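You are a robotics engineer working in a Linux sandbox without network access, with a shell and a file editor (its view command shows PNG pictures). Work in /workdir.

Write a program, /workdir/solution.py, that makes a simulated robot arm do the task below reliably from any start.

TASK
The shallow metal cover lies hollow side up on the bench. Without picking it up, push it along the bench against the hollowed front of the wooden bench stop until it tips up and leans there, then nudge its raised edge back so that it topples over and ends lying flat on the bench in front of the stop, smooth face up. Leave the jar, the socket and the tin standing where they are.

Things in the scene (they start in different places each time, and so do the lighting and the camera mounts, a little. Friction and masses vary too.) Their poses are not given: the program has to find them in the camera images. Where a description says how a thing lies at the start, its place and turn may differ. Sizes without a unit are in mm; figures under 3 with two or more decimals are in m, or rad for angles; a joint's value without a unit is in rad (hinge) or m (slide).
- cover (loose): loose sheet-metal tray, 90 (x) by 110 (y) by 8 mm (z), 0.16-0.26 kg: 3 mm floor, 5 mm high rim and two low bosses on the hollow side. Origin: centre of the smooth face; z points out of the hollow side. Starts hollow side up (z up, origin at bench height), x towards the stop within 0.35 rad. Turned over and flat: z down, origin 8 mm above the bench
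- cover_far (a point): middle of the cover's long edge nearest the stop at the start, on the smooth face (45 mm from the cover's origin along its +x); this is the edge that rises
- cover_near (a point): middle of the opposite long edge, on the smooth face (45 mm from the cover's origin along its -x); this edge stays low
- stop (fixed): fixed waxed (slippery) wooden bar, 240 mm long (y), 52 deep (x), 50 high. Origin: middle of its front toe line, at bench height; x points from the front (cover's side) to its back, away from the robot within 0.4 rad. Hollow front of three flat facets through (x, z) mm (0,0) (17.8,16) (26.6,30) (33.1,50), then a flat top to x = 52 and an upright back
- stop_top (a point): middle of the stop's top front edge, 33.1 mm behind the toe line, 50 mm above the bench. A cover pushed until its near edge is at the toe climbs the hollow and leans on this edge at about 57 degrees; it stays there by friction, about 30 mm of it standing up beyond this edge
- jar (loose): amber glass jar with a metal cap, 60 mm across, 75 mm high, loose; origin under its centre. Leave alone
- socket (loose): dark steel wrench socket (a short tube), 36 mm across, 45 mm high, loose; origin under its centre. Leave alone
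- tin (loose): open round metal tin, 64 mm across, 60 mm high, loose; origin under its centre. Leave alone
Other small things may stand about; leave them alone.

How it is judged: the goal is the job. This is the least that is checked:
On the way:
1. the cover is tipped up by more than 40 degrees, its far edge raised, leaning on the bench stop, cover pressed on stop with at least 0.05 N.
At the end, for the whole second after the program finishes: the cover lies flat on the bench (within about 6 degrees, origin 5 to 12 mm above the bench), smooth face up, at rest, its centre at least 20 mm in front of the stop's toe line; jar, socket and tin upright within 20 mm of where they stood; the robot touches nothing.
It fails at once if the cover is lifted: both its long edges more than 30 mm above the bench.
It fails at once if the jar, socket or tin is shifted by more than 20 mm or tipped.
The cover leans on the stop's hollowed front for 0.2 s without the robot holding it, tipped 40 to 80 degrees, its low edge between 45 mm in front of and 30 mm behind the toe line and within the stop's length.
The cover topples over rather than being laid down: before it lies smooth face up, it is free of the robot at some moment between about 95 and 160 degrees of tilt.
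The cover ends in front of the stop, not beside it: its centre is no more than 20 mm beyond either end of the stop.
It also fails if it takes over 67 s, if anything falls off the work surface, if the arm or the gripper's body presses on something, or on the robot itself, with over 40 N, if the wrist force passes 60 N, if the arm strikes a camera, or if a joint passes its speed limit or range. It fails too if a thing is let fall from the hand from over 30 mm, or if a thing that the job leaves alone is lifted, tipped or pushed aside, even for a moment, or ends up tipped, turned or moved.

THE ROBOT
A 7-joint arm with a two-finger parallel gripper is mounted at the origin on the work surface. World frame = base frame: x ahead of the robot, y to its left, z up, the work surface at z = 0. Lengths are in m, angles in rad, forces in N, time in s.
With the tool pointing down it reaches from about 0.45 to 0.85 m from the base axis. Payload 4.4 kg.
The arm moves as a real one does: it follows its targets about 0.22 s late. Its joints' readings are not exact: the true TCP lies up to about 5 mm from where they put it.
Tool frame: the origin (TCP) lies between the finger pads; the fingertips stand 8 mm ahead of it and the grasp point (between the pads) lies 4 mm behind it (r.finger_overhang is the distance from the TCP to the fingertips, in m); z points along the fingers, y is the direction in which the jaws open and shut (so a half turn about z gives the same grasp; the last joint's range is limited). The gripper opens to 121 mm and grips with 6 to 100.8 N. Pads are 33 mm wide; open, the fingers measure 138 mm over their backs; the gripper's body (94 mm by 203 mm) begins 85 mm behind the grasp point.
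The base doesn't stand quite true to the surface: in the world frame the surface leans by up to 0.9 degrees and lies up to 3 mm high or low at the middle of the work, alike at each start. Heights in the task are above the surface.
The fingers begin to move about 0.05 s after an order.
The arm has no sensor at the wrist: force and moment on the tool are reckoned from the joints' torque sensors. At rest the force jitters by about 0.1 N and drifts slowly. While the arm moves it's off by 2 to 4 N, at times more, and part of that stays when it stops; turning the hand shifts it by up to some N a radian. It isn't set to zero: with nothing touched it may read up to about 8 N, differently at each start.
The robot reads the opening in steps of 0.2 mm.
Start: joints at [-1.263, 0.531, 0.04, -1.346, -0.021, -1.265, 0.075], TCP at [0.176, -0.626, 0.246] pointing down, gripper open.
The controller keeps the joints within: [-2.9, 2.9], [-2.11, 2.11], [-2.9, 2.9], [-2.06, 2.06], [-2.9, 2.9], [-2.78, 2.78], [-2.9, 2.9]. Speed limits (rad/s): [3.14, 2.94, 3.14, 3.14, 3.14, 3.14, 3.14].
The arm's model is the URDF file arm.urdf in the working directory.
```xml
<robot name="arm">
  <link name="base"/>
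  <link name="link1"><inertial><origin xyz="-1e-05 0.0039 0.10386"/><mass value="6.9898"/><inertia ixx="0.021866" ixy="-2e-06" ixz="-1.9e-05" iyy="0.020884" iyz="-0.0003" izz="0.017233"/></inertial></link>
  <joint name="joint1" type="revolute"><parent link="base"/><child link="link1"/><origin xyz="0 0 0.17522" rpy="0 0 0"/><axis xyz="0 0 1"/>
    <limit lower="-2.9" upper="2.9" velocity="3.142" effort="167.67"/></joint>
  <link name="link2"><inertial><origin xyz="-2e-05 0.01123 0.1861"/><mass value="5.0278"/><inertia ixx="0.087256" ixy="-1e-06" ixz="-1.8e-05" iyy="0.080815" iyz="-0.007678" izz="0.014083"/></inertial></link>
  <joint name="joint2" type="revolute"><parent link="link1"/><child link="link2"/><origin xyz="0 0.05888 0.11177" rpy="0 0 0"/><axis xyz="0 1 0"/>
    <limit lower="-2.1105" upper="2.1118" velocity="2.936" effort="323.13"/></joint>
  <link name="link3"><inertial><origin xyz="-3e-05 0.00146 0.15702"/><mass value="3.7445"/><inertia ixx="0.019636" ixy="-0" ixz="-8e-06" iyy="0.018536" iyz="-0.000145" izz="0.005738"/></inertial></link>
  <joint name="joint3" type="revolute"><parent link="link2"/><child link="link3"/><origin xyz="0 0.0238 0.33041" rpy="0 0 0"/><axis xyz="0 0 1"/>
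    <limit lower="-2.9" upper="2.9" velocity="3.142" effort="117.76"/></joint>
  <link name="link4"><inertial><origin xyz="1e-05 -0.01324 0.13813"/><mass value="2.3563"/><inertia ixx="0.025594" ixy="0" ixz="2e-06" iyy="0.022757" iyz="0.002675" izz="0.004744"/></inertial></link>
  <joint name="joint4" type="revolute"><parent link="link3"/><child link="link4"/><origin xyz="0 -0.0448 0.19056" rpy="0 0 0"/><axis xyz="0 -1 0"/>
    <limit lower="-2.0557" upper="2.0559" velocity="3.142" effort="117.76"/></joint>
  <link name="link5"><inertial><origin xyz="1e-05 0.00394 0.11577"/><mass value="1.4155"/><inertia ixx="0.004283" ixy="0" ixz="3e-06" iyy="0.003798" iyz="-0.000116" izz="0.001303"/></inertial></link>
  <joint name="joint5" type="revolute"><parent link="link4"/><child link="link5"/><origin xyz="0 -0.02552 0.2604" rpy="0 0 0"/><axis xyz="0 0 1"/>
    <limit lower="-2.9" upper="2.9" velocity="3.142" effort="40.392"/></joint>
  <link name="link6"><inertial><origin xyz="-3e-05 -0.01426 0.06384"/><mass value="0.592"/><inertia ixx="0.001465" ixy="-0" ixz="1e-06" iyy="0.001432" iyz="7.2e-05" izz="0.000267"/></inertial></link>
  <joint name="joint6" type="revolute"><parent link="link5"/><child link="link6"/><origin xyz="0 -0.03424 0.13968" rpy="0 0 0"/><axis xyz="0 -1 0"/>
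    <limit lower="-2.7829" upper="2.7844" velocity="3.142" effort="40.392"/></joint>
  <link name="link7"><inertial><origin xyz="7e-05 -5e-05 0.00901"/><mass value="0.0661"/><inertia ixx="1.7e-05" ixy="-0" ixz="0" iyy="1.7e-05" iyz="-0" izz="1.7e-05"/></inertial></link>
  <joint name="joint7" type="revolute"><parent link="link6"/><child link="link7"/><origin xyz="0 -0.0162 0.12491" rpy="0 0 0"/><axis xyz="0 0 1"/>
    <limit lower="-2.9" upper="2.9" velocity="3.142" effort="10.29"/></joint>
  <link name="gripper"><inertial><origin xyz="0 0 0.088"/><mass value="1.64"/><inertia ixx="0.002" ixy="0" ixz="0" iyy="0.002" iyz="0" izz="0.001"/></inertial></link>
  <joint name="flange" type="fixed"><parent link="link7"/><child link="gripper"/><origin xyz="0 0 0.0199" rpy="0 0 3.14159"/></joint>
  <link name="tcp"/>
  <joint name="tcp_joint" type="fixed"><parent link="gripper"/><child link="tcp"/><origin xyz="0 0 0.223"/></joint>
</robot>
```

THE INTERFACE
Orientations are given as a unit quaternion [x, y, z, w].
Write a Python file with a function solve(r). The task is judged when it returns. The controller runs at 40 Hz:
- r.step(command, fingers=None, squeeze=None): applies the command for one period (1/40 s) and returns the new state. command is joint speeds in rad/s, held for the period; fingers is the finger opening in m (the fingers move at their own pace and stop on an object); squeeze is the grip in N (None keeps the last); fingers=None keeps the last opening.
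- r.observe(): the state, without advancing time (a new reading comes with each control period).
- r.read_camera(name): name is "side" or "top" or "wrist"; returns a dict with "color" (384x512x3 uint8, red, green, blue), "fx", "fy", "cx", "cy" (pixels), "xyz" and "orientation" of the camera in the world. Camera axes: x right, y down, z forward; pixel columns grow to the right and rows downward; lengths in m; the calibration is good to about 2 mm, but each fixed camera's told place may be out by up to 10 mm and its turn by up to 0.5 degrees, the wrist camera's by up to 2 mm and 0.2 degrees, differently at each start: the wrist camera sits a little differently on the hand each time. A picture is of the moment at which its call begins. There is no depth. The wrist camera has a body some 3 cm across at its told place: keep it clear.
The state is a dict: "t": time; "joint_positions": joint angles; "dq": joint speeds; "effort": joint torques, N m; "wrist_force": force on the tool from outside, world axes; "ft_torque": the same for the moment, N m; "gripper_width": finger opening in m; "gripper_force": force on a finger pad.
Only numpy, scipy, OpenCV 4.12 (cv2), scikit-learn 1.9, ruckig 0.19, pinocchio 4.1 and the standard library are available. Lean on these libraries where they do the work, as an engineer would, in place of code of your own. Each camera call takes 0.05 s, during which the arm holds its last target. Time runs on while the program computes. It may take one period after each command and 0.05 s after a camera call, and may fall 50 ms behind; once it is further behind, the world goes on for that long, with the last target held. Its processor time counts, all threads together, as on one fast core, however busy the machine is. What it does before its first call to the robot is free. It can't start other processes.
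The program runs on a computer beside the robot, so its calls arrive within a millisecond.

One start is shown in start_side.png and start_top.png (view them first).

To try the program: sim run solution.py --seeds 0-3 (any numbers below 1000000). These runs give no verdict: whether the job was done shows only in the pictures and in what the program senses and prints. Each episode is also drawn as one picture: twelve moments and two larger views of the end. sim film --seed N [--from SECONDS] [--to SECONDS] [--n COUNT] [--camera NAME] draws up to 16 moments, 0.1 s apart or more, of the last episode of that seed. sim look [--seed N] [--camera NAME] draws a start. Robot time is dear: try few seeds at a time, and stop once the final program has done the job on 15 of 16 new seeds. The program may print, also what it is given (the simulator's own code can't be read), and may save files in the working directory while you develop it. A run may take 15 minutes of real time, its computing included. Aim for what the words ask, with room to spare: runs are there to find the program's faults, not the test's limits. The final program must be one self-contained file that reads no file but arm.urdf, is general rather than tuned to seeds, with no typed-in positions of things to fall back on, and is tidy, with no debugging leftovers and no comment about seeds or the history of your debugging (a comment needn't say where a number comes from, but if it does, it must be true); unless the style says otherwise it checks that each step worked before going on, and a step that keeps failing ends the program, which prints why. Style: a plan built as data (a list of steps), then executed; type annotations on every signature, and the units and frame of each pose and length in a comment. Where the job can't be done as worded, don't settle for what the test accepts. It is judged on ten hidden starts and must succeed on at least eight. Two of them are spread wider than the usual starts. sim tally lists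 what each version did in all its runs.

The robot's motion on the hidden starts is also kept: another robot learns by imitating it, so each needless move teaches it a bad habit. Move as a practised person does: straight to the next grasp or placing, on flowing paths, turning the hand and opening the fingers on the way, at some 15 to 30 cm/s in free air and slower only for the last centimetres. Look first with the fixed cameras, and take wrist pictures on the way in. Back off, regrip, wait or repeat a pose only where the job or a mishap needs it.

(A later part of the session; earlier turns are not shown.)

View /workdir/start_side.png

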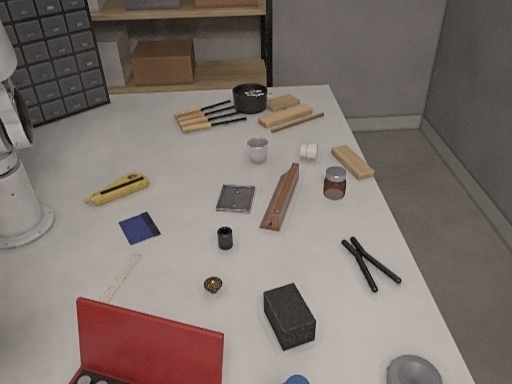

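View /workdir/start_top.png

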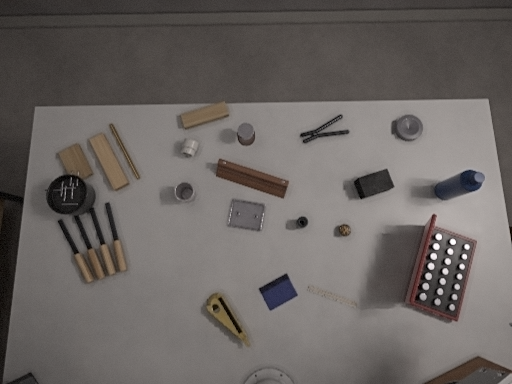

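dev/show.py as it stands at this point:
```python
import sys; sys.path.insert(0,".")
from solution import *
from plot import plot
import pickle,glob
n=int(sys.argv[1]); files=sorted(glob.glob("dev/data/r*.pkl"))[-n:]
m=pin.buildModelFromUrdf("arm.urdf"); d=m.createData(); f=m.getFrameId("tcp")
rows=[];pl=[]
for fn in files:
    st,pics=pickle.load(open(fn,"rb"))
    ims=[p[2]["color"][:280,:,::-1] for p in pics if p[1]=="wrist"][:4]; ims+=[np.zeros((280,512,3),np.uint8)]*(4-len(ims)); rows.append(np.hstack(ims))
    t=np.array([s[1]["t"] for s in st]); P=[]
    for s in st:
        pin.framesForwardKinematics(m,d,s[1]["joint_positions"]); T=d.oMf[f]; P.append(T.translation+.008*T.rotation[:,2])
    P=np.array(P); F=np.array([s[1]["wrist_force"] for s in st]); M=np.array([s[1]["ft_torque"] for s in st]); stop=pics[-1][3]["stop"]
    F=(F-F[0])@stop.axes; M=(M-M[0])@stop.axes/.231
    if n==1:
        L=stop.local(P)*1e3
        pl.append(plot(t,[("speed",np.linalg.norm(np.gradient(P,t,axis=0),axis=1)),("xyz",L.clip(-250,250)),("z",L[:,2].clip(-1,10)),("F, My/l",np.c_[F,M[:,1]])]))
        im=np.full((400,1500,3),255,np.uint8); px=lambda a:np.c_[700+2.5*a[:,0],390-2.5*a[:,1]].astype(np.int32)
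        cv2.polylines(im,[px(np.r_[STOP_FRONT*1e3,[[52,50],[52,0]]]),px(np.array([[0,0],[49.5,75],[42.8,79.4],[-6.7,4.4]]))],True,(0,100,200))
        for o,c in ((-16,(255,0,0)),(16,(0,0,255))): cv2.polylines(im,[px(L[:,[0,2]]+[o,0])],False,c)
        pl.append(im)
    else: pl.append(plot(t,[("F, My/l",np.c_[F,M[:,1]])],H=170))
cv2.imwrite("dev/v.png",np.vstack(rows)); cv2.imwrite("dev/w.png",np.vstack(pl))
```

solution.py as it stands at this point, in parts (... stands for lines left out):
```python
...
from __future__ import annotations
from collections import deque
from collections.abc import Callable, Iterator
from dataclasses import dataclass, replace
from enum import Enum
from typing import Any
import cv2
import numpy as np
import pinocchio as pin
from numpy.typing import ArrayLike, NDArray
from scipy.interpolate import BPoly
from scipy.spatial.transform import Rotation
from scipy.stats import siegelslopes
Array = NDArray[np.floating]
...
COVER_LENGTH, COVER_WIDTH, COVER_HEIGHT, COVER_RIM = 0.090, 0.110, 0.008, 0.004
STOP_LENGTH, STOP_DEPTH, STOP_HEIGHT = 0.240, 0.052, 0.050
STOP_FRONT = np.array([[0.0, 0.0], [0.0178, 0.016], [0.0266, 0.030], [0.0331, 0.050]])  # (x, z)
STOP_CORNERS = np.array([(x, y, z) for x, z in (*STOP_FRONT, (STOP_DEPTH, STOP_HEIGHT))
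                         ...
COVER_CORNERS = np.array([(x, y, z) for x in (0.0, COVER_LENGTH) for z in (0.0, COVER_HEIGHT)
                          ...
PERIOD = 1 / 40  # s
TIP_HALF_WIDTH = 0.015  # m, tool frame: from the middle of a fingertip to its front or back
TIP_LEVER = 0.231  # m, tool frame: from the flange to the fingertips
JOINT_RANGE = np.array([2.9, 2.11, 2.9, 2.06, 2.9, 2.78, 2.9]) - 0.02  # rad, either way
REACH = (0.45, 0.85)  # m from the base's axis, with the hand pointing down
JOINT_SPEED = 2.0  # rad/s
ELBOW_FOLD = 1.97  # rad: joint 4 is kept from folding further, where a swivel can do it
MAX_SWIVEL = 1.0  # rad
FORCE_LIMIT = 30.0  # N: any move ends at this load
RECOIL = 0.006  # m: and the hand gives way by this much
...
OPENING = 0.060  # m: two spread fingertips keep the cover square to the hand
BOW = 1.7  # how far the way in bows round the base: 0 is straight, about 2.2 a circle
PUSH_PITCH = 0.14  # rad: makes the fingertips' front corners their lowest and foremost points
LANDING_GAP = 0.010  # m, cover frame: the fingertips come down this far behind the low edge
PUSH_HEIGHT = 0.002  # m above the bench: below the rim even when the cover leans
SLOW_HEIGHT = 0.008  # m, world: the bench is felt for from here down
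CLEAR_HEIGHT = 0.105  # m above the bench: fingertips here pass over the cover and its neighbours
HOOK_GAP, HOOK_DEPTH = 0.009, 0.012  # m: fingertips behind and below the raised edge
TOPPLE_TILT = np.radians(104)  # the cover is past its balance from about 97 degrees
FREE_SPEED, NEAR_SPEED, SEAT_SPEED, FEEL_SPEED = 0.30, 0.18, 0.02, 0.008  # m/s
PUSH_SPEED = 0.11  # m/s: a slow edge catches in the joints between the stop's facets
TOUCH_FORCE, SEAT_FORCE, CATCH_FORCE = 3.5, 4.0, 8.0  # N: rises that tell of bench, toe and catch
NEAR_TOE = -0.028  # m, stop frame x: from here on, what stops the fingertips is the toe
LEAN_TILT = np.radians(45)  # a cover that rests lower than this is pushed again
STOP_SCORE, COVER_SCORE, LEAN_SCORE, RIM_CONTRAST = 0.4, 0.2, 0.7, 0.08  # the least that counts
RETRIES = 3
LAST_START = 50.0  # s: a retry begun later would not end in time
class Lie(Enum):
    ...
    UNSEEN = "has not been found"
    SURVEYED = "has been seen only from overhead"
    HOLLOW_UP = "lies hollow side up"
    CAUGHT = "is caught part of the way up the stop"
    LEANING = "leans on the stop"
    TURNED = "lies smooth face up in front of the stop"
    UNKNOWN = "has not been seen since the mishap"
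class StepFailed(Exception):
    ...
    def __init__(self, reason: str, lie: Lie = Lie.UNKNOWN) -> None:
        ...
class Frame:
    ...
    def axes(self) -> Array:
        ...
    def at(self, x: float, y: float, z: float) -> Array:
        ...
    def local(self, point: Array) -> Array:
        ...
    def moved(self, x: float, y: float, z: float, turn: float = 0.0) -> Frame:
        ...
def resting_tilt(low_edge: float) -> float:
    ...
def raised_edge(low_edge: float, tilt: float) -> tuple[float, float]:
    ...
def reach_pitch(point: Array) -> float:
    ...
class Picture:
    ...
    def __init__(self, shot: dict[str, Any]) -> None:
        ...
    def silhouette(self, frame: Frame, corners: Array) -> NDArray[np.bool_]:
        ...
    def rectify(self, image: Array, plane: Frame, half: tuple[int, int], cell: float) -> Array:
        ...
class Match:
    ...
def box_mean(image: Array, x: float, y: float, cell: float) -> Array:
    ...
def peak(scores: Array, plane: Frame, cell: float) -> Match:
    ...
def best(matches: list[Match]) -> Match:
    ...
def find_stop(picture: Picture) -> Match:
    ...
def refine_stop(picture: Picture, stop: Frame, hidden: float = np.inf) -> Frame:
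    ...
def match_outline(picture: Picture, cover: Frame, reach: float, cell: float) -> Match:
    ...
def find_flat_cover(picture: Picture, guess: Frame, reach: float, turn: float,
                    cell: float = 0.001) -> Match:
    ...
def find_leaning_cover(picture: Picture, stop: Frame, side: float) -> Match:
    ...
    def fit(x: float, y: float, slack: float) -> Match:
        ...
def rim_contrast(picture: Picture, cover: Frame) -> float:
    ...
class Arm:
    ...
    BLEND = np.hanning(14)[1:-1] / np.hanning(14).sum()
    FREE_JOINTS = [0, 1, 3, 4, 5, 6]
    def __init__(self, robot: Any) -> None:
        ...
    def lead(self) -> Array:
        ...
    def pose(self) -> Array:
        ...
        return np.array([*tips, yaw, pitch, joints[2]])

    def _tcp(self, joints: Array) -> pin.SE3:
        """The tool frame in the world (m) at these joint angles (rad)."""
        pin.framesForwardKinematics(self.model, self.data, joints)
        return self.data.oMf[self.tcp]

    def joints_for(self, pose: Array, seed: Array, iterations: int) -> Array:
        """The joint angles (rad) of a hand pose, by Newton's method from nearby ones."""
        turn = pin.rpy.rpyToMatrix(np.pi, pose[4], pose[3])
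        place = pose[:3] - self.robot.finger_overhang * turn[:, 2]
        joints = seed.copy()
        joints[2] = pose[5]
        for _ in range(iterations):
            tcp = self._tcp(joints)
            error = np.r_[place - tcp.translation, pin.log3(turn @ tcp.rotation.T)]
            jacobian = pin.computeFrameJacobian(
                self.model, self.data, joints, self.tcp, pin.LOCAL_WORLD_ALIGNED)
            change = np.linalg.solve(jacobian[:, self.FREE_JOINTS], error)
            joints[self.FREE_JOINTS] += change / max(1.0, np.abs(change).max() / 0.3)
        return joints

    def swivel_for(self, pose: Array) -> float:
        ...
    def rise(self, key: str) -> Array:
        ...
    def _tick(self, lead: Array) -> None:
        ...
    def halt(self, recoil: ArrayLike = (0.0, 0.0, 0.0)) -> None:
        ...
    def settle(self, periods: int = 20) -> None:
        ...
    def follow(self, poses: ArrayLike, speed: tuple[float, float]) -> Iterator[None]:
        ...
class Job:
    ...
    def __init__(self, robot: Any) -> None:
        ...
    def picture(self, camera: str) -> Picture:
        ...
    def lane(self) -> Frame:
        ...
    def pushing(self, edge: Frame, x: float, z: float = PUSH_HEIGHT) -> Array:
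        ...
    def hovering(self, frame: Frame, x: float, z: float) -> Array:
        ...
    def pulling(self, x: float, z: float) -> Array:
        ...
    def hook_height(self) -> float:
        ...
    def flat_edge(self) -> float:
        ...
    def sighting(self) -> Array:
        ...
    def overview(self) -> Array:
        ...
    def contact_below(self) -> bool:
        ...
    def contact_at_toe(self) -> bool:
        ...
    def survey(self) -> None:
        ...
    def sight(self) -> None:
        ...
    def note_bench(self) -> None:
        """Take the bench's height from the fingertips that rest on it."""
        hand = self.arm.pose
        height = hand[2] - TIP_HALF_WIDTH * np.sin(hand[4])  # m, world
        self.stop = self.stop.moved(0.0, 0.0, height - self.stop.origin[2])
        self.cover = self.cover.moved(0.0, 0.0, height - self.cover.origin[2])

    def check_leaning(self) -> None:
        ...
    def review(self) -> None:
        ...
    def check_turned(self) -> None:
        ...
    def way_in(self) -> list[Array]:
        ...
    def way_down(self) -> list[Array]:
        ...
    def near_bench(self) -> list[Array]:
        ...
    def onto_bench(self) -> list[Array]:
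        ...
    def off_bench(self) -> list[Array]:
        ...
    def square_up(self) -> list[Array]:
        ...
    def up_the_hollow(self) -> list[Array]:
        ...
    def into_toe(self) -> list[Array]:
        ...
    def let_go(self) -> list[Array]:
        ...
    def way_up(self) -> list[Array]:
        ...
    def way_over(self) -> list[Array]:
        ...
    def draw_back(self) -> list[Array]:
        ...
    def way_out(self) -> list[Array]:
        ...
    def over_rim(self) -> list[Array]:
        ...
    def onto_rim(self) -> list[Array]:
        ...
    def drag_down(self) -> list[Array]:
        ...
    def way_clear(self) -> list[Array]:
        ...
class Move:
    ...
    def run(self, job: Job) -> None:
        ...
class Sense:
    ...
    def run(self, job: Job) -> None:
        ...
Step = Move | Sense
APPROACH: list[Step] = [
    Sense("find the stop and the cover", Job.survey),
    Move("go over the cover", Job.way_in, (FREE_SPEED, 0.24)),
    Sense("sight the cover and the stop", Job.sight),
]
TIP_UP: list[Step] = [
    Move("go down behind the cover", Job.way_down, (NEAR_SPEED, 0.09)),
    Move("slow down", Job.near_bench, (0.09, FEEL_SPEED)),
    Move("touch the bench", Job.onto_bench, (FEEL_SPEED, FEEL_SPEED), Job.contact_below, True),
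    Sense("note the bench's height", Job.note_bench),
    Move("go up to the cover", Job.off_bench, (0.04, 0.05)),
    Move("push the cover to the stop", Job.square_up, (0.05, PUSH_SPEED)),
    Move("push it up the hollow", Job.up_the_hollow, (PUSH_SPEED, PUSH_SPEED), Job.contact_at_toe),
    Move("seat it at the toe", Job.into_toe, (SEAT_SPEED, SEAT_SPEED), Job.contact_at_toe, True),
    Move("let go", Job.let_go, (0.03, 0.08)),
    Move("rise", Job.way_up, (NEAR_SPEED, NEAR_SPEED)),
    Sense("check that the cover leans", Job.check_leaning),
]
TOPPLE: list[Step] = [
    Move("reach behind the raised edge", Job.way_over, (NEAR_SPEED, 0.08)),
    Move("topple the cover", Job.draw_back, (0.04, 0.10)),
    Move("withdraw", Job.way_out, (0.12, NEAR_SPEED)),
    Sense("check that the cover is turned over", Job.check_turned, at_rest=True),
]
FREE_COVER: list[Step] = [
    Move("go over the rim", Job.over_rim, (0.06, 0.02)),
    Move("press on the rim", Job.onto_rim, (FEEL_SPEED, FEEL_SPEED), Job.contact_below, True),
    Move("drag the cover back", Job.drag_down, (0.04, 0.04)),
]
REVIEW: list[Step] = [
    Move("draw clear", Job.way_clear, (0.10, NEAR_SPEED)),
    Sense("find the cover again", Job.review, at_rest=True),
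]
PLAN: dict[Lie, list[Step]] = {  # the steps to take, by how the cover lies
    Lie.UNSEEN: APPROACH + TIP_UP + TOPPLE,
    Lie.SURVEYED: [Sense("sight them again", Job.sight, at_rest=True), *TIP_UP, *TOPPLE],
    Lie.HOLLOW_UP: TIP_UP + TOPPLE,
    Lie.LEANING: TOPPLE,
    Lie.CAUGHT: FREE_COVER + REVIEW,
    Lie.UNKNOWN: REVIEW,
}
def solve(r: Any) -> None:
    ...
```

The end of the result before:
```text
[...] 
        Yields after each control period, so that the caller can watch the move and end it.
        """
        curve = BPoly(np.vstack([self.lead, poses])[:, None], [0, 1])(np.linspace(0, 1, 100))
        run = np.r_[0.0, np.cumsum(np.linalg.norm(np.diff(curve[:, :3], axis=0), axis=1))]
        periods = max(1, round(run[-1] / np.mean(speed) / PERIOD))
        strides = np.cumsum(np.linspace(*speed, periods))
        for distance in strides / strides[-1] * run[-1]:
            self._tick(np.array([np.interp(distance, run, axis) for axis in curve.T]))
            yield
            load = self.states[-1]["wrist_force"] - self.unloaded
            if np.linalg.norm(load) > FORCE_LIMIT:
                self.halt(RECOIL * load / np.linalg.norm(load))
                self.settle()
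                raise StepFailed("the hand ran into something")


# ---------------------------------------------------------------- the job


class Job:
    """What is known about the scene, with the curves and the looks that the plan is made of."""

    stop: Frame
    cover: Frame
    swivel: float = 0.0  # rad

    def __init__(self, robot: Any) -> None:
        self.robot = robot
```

```bash
cd /workdir; python3 - <<'E'
s=open("solution.py").read()
a="""        self.stop = self.stop.moved(0.0, 0.0, height"""
s=s.replace(a,"""        if height > SLOW_HEIGHT:
            raise StepFailed("the fingertips have come down on something above the bench")
"""+a)
s=s.replace("seed: Array, iterations","near: Array, iterations").replace("joints = seed.copy()","joints = near.copy()")
open("solution.py","w").write(s)
E
for s in 38 11; do sim run dev/logged.py --seeds $s; done; python3 dev/show.py 2; cp dev/v.png dev/u.png; python3 dev/show.py 1
cat > dev/marg.py <<'E'
import sys; sys.path.insert(0,".")
from solution import *
import pickle,glob
for fn in sorted(glob.glob("dev/data/r*.pkl"))[2:]:
    st,pics=pickle.load(open(fn,"rb"))
    if len(pics)<3: continue
    ey=pics[-1][3]["stop"].axes[:,1]; F=np.array([s[1]["wrist_force"][2] for s in st]); M=np.array([s[1]["ft_torque"]@ey/.231 for s in st])
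    def r(A,name,two): return [ (A[i-1:i+1].min() if two else A[i])-np.median(A[i-19:i-3]) for i,s in enumerate(st) if s[0].startswith(name)]
    t=r(F,"touch",0); h=r(M,("push it","push the cover up","seat"),1)
    print(np.round(max(t[:-3]),1),np.round(max(h[:-8]),1),np.round(max(h[-22:-6]),1),end=" | ")
E
python3 dev/marg.py
```

View /workdir/dev/u.png

View /workdir/dev/w.png

```text
seed 38: ran (12.5 s)
  peaks (forces smoothed over 0.04 s; joint_speed as a share of its limit): {'wrist_N': 12.92, 'joint_speed': 0.36}
  printed:
     0.05 find the stop and the  stop [ 564.  -149.3    0. ] 0.105 cover [-134.8  -33.5] -0.02 0 hand [-436.  -432.7  238.2] 0.625
     2.17 sight the cover and th stop [ 549.1 -156.5    0. ] 0.103 cover [-135.3  -33.8] -0.02 0 hand [-147.1  -63.4  167.9] 0.826
     4.67 note the bench's heigh stop [ 549.1 -156.5   -1.8] 0.103 cover [-135.3  -33.8] -0.02 0 hand [-159.8  -33.5    2.1]
     7.05 seat it at the toe     stop [ 549.1 -156.5   -1.8] 0.103 cover [-112.7  -34.3] 0.0 0 hand [-20.1 -34.2   4.3]
     7.75 check that the cover l stop [ 550.9 -156.3   -1.8] 0.103 cover [  0.  -40.3] 0.0 56 hand [-30.6 -33.8  20. ] 0.916
    11.20 check that the cover i stop [ 550.9 -156.3   -1.8] 0.103 cover [-96.9 -36.2] -0.02 0 hand [-85.9 -40.8 144.6] -0.011 0.647 0.008
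    Done: the cover lies smooth face up in front of the stop.
seed 38 drawn, picture: /workdir/pics/film_22_38.png
1 run
seed 11: ran (13.67 s, 0.05 s of it while the program computed)
  peaks (forces smoothed over 0.04 s; joint_speed as a share of its limit): {'wrist_N': 14.92, 'joint_speed': 0.26}
  printed:
     0.05 find the stop and the  stop [542.6  20.8   0. ] -0.374 cover [-158.2   50.4] -0.32 0 hand [-105.7 -735.5  238.2] 0.555
     3.35 sight the cover and th stop [544.  22.   0.] -0.383 cover [-158.9   45.6] -0.24 0 hand [-148.7    9.4  158.8] 0.888
     5.35 note the bench's heigh stop [544.   22.    1.8] -0.383 cover [-158.9   45.6] -0.24 0 hand [-182.5   51.7    3. ]
     8.12 seat it at the toe     stop [544.   22.    1.8] -0.383 cover [-125.5   37.4] 0.0 0 hand [-18.6  37.9   4.2]
     8.85 check that the cover l stop [546.4  21.1   1.8] -0.383 cover [ 0.  34.4] 0.0 56 hand [-31.3  37.1  20.1] 0.925
    12.32 check that the cover i stop [546.4  21.1   1.8] -0.383 cover [-97.   32.4] 0.0 0 hand [-86.1  35.2 144.6] -0.081 0.708 0.032
    Done: the cover lies smooth face up in front of the stop.
seed 11 drawn, picture: /workdir/pics/film_23_11.png
1 run
1.1 2.7 0.4 | 1.5 2.1 0.7 | 1.1 2.8 0.5 | 0.8 1.5 0.2 | 1.4 2.9 0.5 | 1.1 1.7 0.1 | 1.0 5.6 7.0 | 1.0 3.1 0.3 | 4.8 12.9 0.4 | 1.3 1.6 -0.2 | 1.2 2.5 0.5 |
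```

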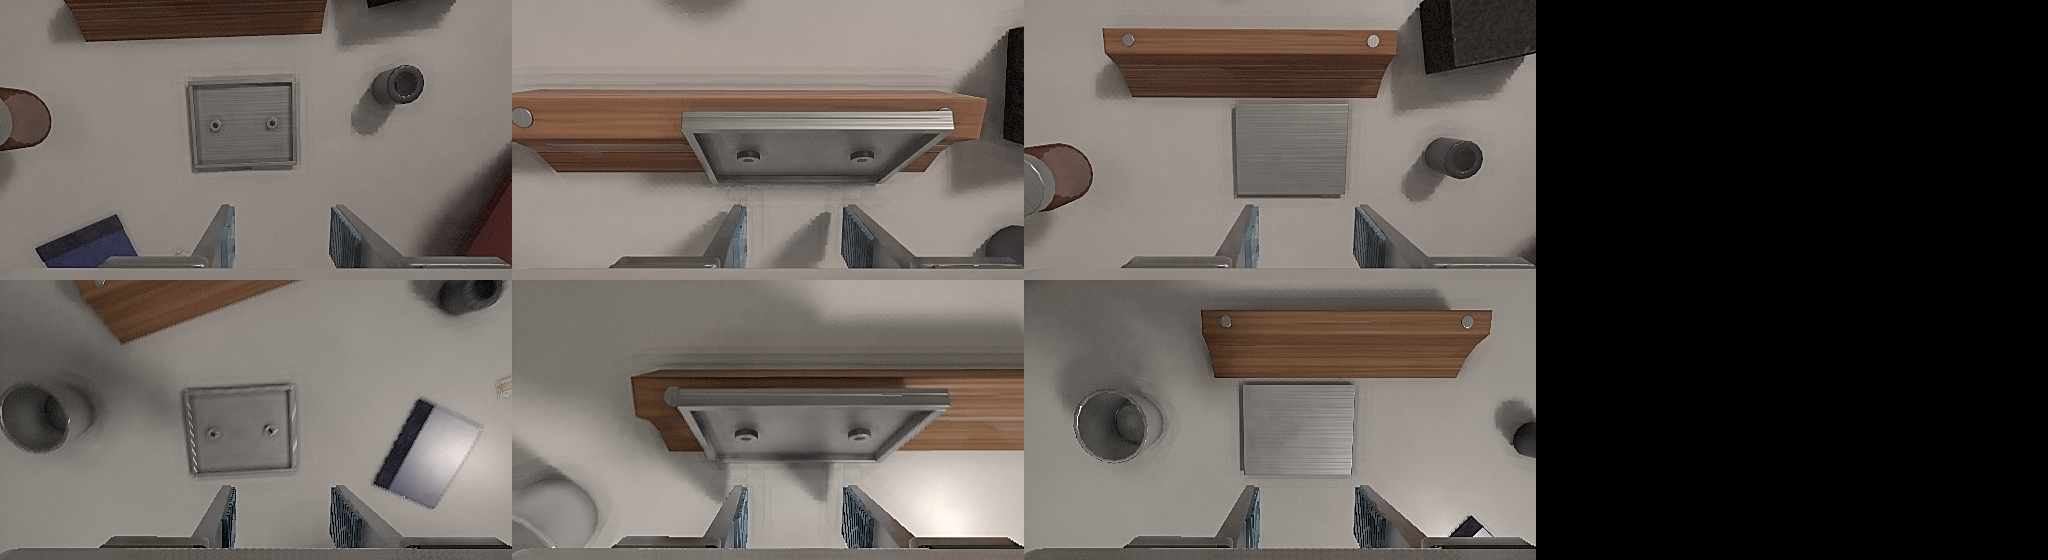

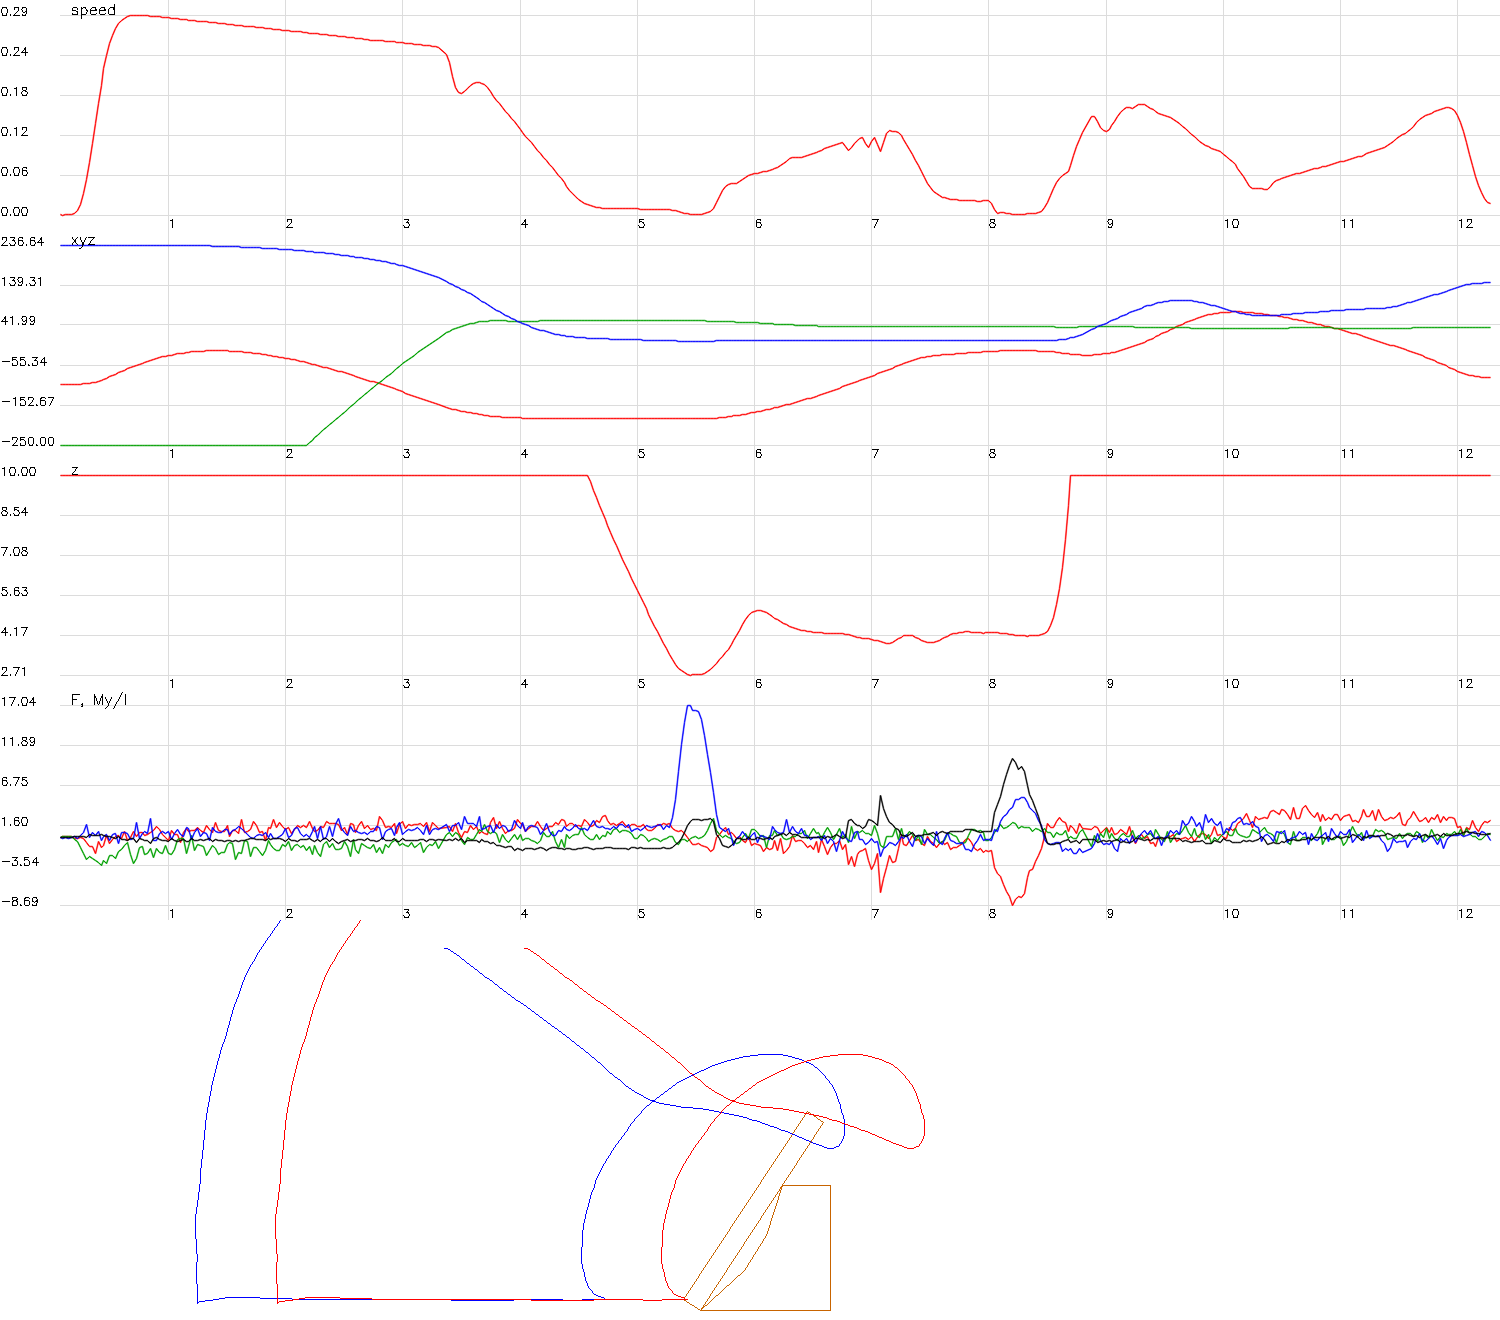

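```bash
cd /workdir; sim run solution.py --seeds 5000-5007
```

```text
seed 5000: ran (13.75 s)
  peaks (forces smoothed over 0.04 s; joint_speed as a share of its limit): {'wrist_N': 15.06, 'joint_speed': 0.19}
  printed:
    Done: the cover lies smooth face up in front of the stop.
seed 5001: ran (13.15 s)
  peaks (forces smoothed over 0.04 s; joint_speed as a share of its limit): {'wrist_N': 13.26, 'joint_speed': 0.17}
  printed:
    Done: the cover lies smooth face up in front of the stop.
seed 5002: ran (13.62 s, 0.05 s of it while the program computed)
  peaks (forces smoothed over 0.04 s; joint_speed as a share of its limit): {'wrist_N': 12.33, 'joint_speed': 0.17}
  printed:
    Done: the cover lies smooth face up in front of the stop.
seed 5003: ran (12.85 s)
  peaks (forces smoothed over 0.04 s; joint_speed as a share of its limit): {'wrist_N': 12.92, 'joint_speed': 0.28}
  printed:
    Done: the cover lies smooth face up in front of the stop.
seed 5004: ran (12.72 s)
  peaks (forces smoothed over 0.04 s; joint_speed as a share of its limit): {'wrist_N': 11.07, 'joint_speed': 0.25}
  printed:
    Done: the cover lies smooth face up in front of the stop.
seed 5005: ran (12.95 s)
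  peaks (forces smoothed over 0.04 s; joint_speed as a share of its limit): {'wrist_N': 12.67, 'joint_speed': 0.17}
  printed:
    Done: the cover lies smooth face up in front of the stop.
seed 5006: ran (13.17 s)
  peaks (forces smoothed over 0.04 s; joint_speed as a share of its limit): {'wrist_N': 12.37, 'joint_speed': 0.21}
  printed:
    Done: the cover lies smooth face up in front of the stop.
seed 5007: ran (12.45 s)
  peaks (forces smoothed over 0.04 s; joint_speed as a share of its limit): {'wrist_N': 12.05, 'joint_speed': 0.37}
  printed:
    Done: the cover lies smooth face up in front of the stop.
seed 5000 drawn, picture: /workdir/pics/film_31_5000.png
seed 5001 drawn, picture: /workdir/pics/film_31_5001.png
seed 5002 drawn, picture: /workdir/pics/film_31_5002.png
seed 5003 drawn, picture: /workdir/pics/film_31_5003.png
seed 5004 drawn, picture: /workdir/pics/film_31_5004.png
seed 5005 drawn, picture: /workdir/pics/film_31_5005.png
seed 5006 drawn, picture: /workdir/pics/film_31_5006.png
seed 5007 drawn, picture: /workdir/pics/film_31_5007.png
8 run
```

```bash
cd /workdir; sim run solution.py --seeds 5008-5015 | grep -v -e printed: -e drawn; cat > dev/sheet.py <<'E'
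import cv2,glob,numpy as np
T=[]
for s in range(5000,5016):
    im=cv2.imread(sorted(glob.glob(f"pics/film_*_{s}.png"))[-1])
    z=lambda r,c:cv2.resize(im[r*225+60:r*225+190,c*300+70:c*300+230],(277,225),interpolation=cv2.INTER_CUBIC)
    t=np.hstack([z(0,0),z(2,3),cv2.resize(im[675:1000,0:600],(415,225),interpolation=cv2.INTER_AREA)]); cv2.putText(t,str(s),(5,20),0,.7,(0,255,255),2); T.append(t)
for n,k in (("v",0),("w",8)): cv2.imwrite(f"dev/{n}.png",np.vstack([np.hstack(T[i:i+2]) for i in range(k,k+8,2)]))
E
python3 dev/sheet.py; sim tally
```

View /workdir/dev/v.png

View /workdir/dev/w.png

```text
seed 5008: ran (13.22 s)
  peaks (forces smoothed over 0.04 s; joint_speed as a share of its limit): {'wrist_N': 10.96, 'joint_speed': 0.18}
    Done: the cover lies smooth face up in front of the stop.
seed 5009: ran (12.52 s)
  peaks (forces smoothed over 0.04 s; joint_speed as a share of its limit): {'wrist_N': 11.32, 'joint_speed': 0.26}
    Done: the cover lies smooth face up in front of the stop.
seed 5010: ran (12.77 s)
  peaks (forces smoothed over 0.04 s; joint_speed as a share of its limit): {'wrist_N': 11.85, 'joint_speed': 0.16}
    Done: the cover lies smooth face up in front of the stop.
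seed 5011: ran (12.75 s)
  peaks (forces smoothed over 0.04 s; joint_speed as a share of its limit): {'wrist_N': 12.91, 'joint_speed': 0.19}
    Done: the cover lies smooth face up in front of the stop.
seed 5012: ran (13.47 s)
  peaks (forces smoothed over 0.04 s; joint_speed as a share of its limit): {'wrist_N': 12.55, 'joint_speed': 0.22}
    Done: the cover lies smooth face up in front of the stop.
seed 5013: ran (13.6 s)
  peaks (forces smoothed over 0.04 s; joint_speed as a share of its limit): {'wrist_N': 13.29, 'joint_speed': 0.16}
    Done: the cover lies smooth face up in front of the stop.
seed 5014: ran (13.12 s)
  peaks (forces smoothed over 0.04 s; joint_speed as a share of its limit): {'wrist_N': 11.98, 'joint_speed': 0.21}
    Done: the cover lies smooth face up in front of the stop.
seed 5015: ran (12.92 s)
  peaks (forces smoothed over 0.04 s; joint_speed as a share of its limit): {'wrist_N': 12.11, 'joint_speed': 0.23}
    Done: the cover lies smooth face up in front of the stop.
8 run
version 1, dev/grab.py: 2 runs, on seeds 0-1; peak wrist force 0 N, highest fall 0 mm, largest shift of a thing to be left alone 0 mm
version 2, dev/probe.py: 1 runs, on seeds 1; peak wrist force 20 N, highest fall 0 mm, largest shift of a thing to be left alone 0 mm
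version 3, dev/probe2.py: 2 runs, on seeds 1-2; peak wrist force 19 N, highest fall 0 mm, largest shift of a thing to be left alone 0 mm
version 4, dev/logged.py: 13 runs, on seeds 2,5,8,11,23,38,71,113,152; peak wrist force 43 N, highest fall 18 mm, largest shift of a thing to be left alone 0 mm
version 5, dev/catch.py: 1 runs, on seeds 23; peak wrist force 44 N, highest fall 0 mm, largest shift of a thing to be left alone 0 mm
version 6, dev/catch.py: 3 runs, on seeds 23; peak wrist force 32 N, highest fall 0 mm, largest shift of a thing to be left alone 0 mm
version 7, dev/fault.py: 1 runs, on seeds 23; peak wrist force 15 N, highest fall 16 mm, largest shift of a thing to be left alone 0 mm
version 8, solution.py as it stands: 16 runs, on seeds 5000-5015; peak wrist force 15 N, highest fall 18 mm, largest shift of a thing to be left alone 0 mm
```

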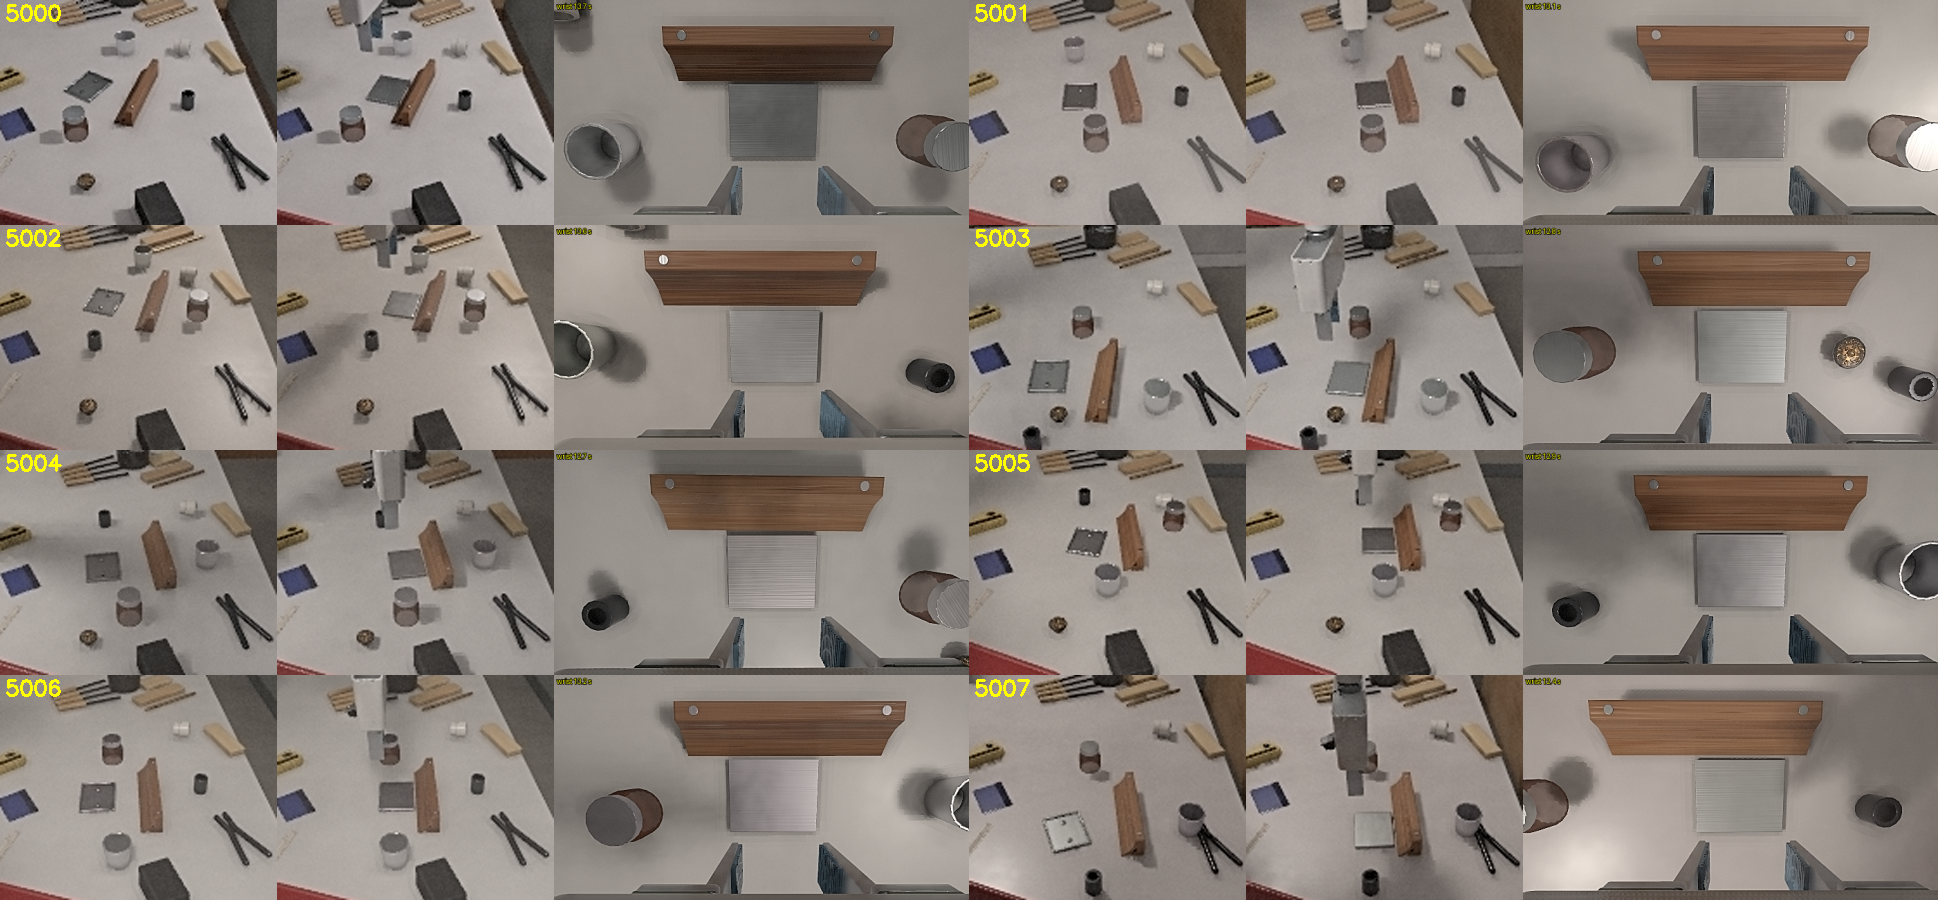

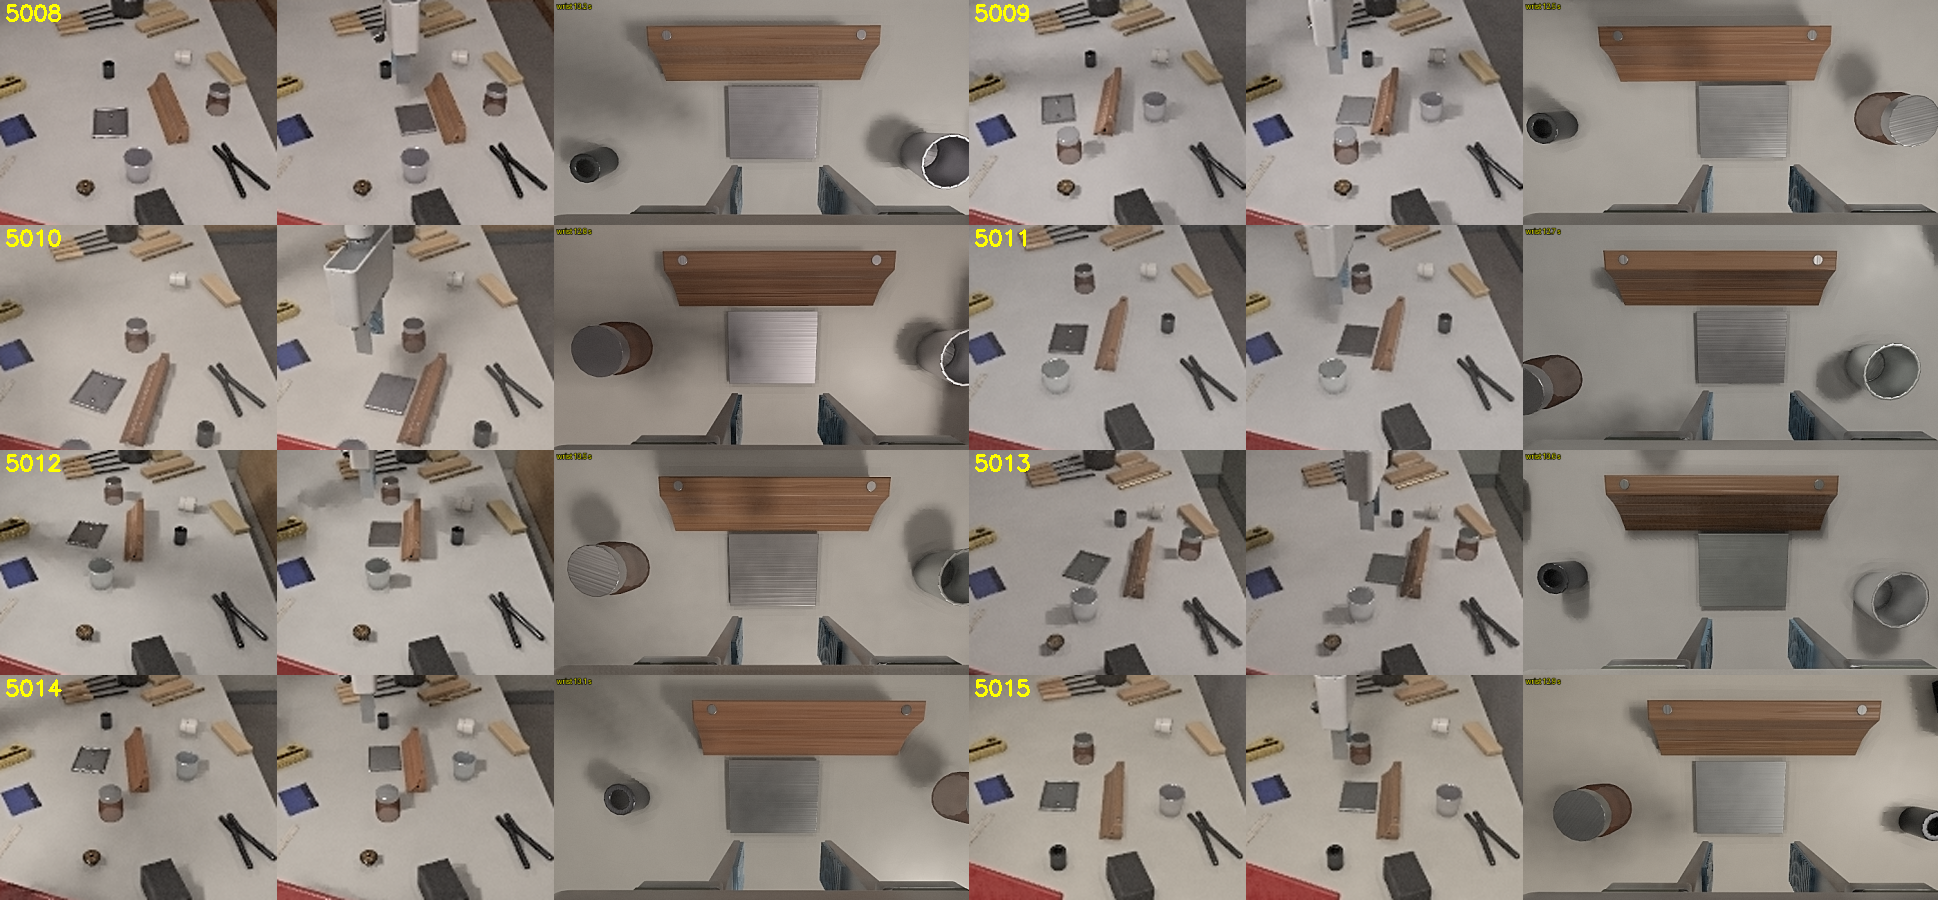

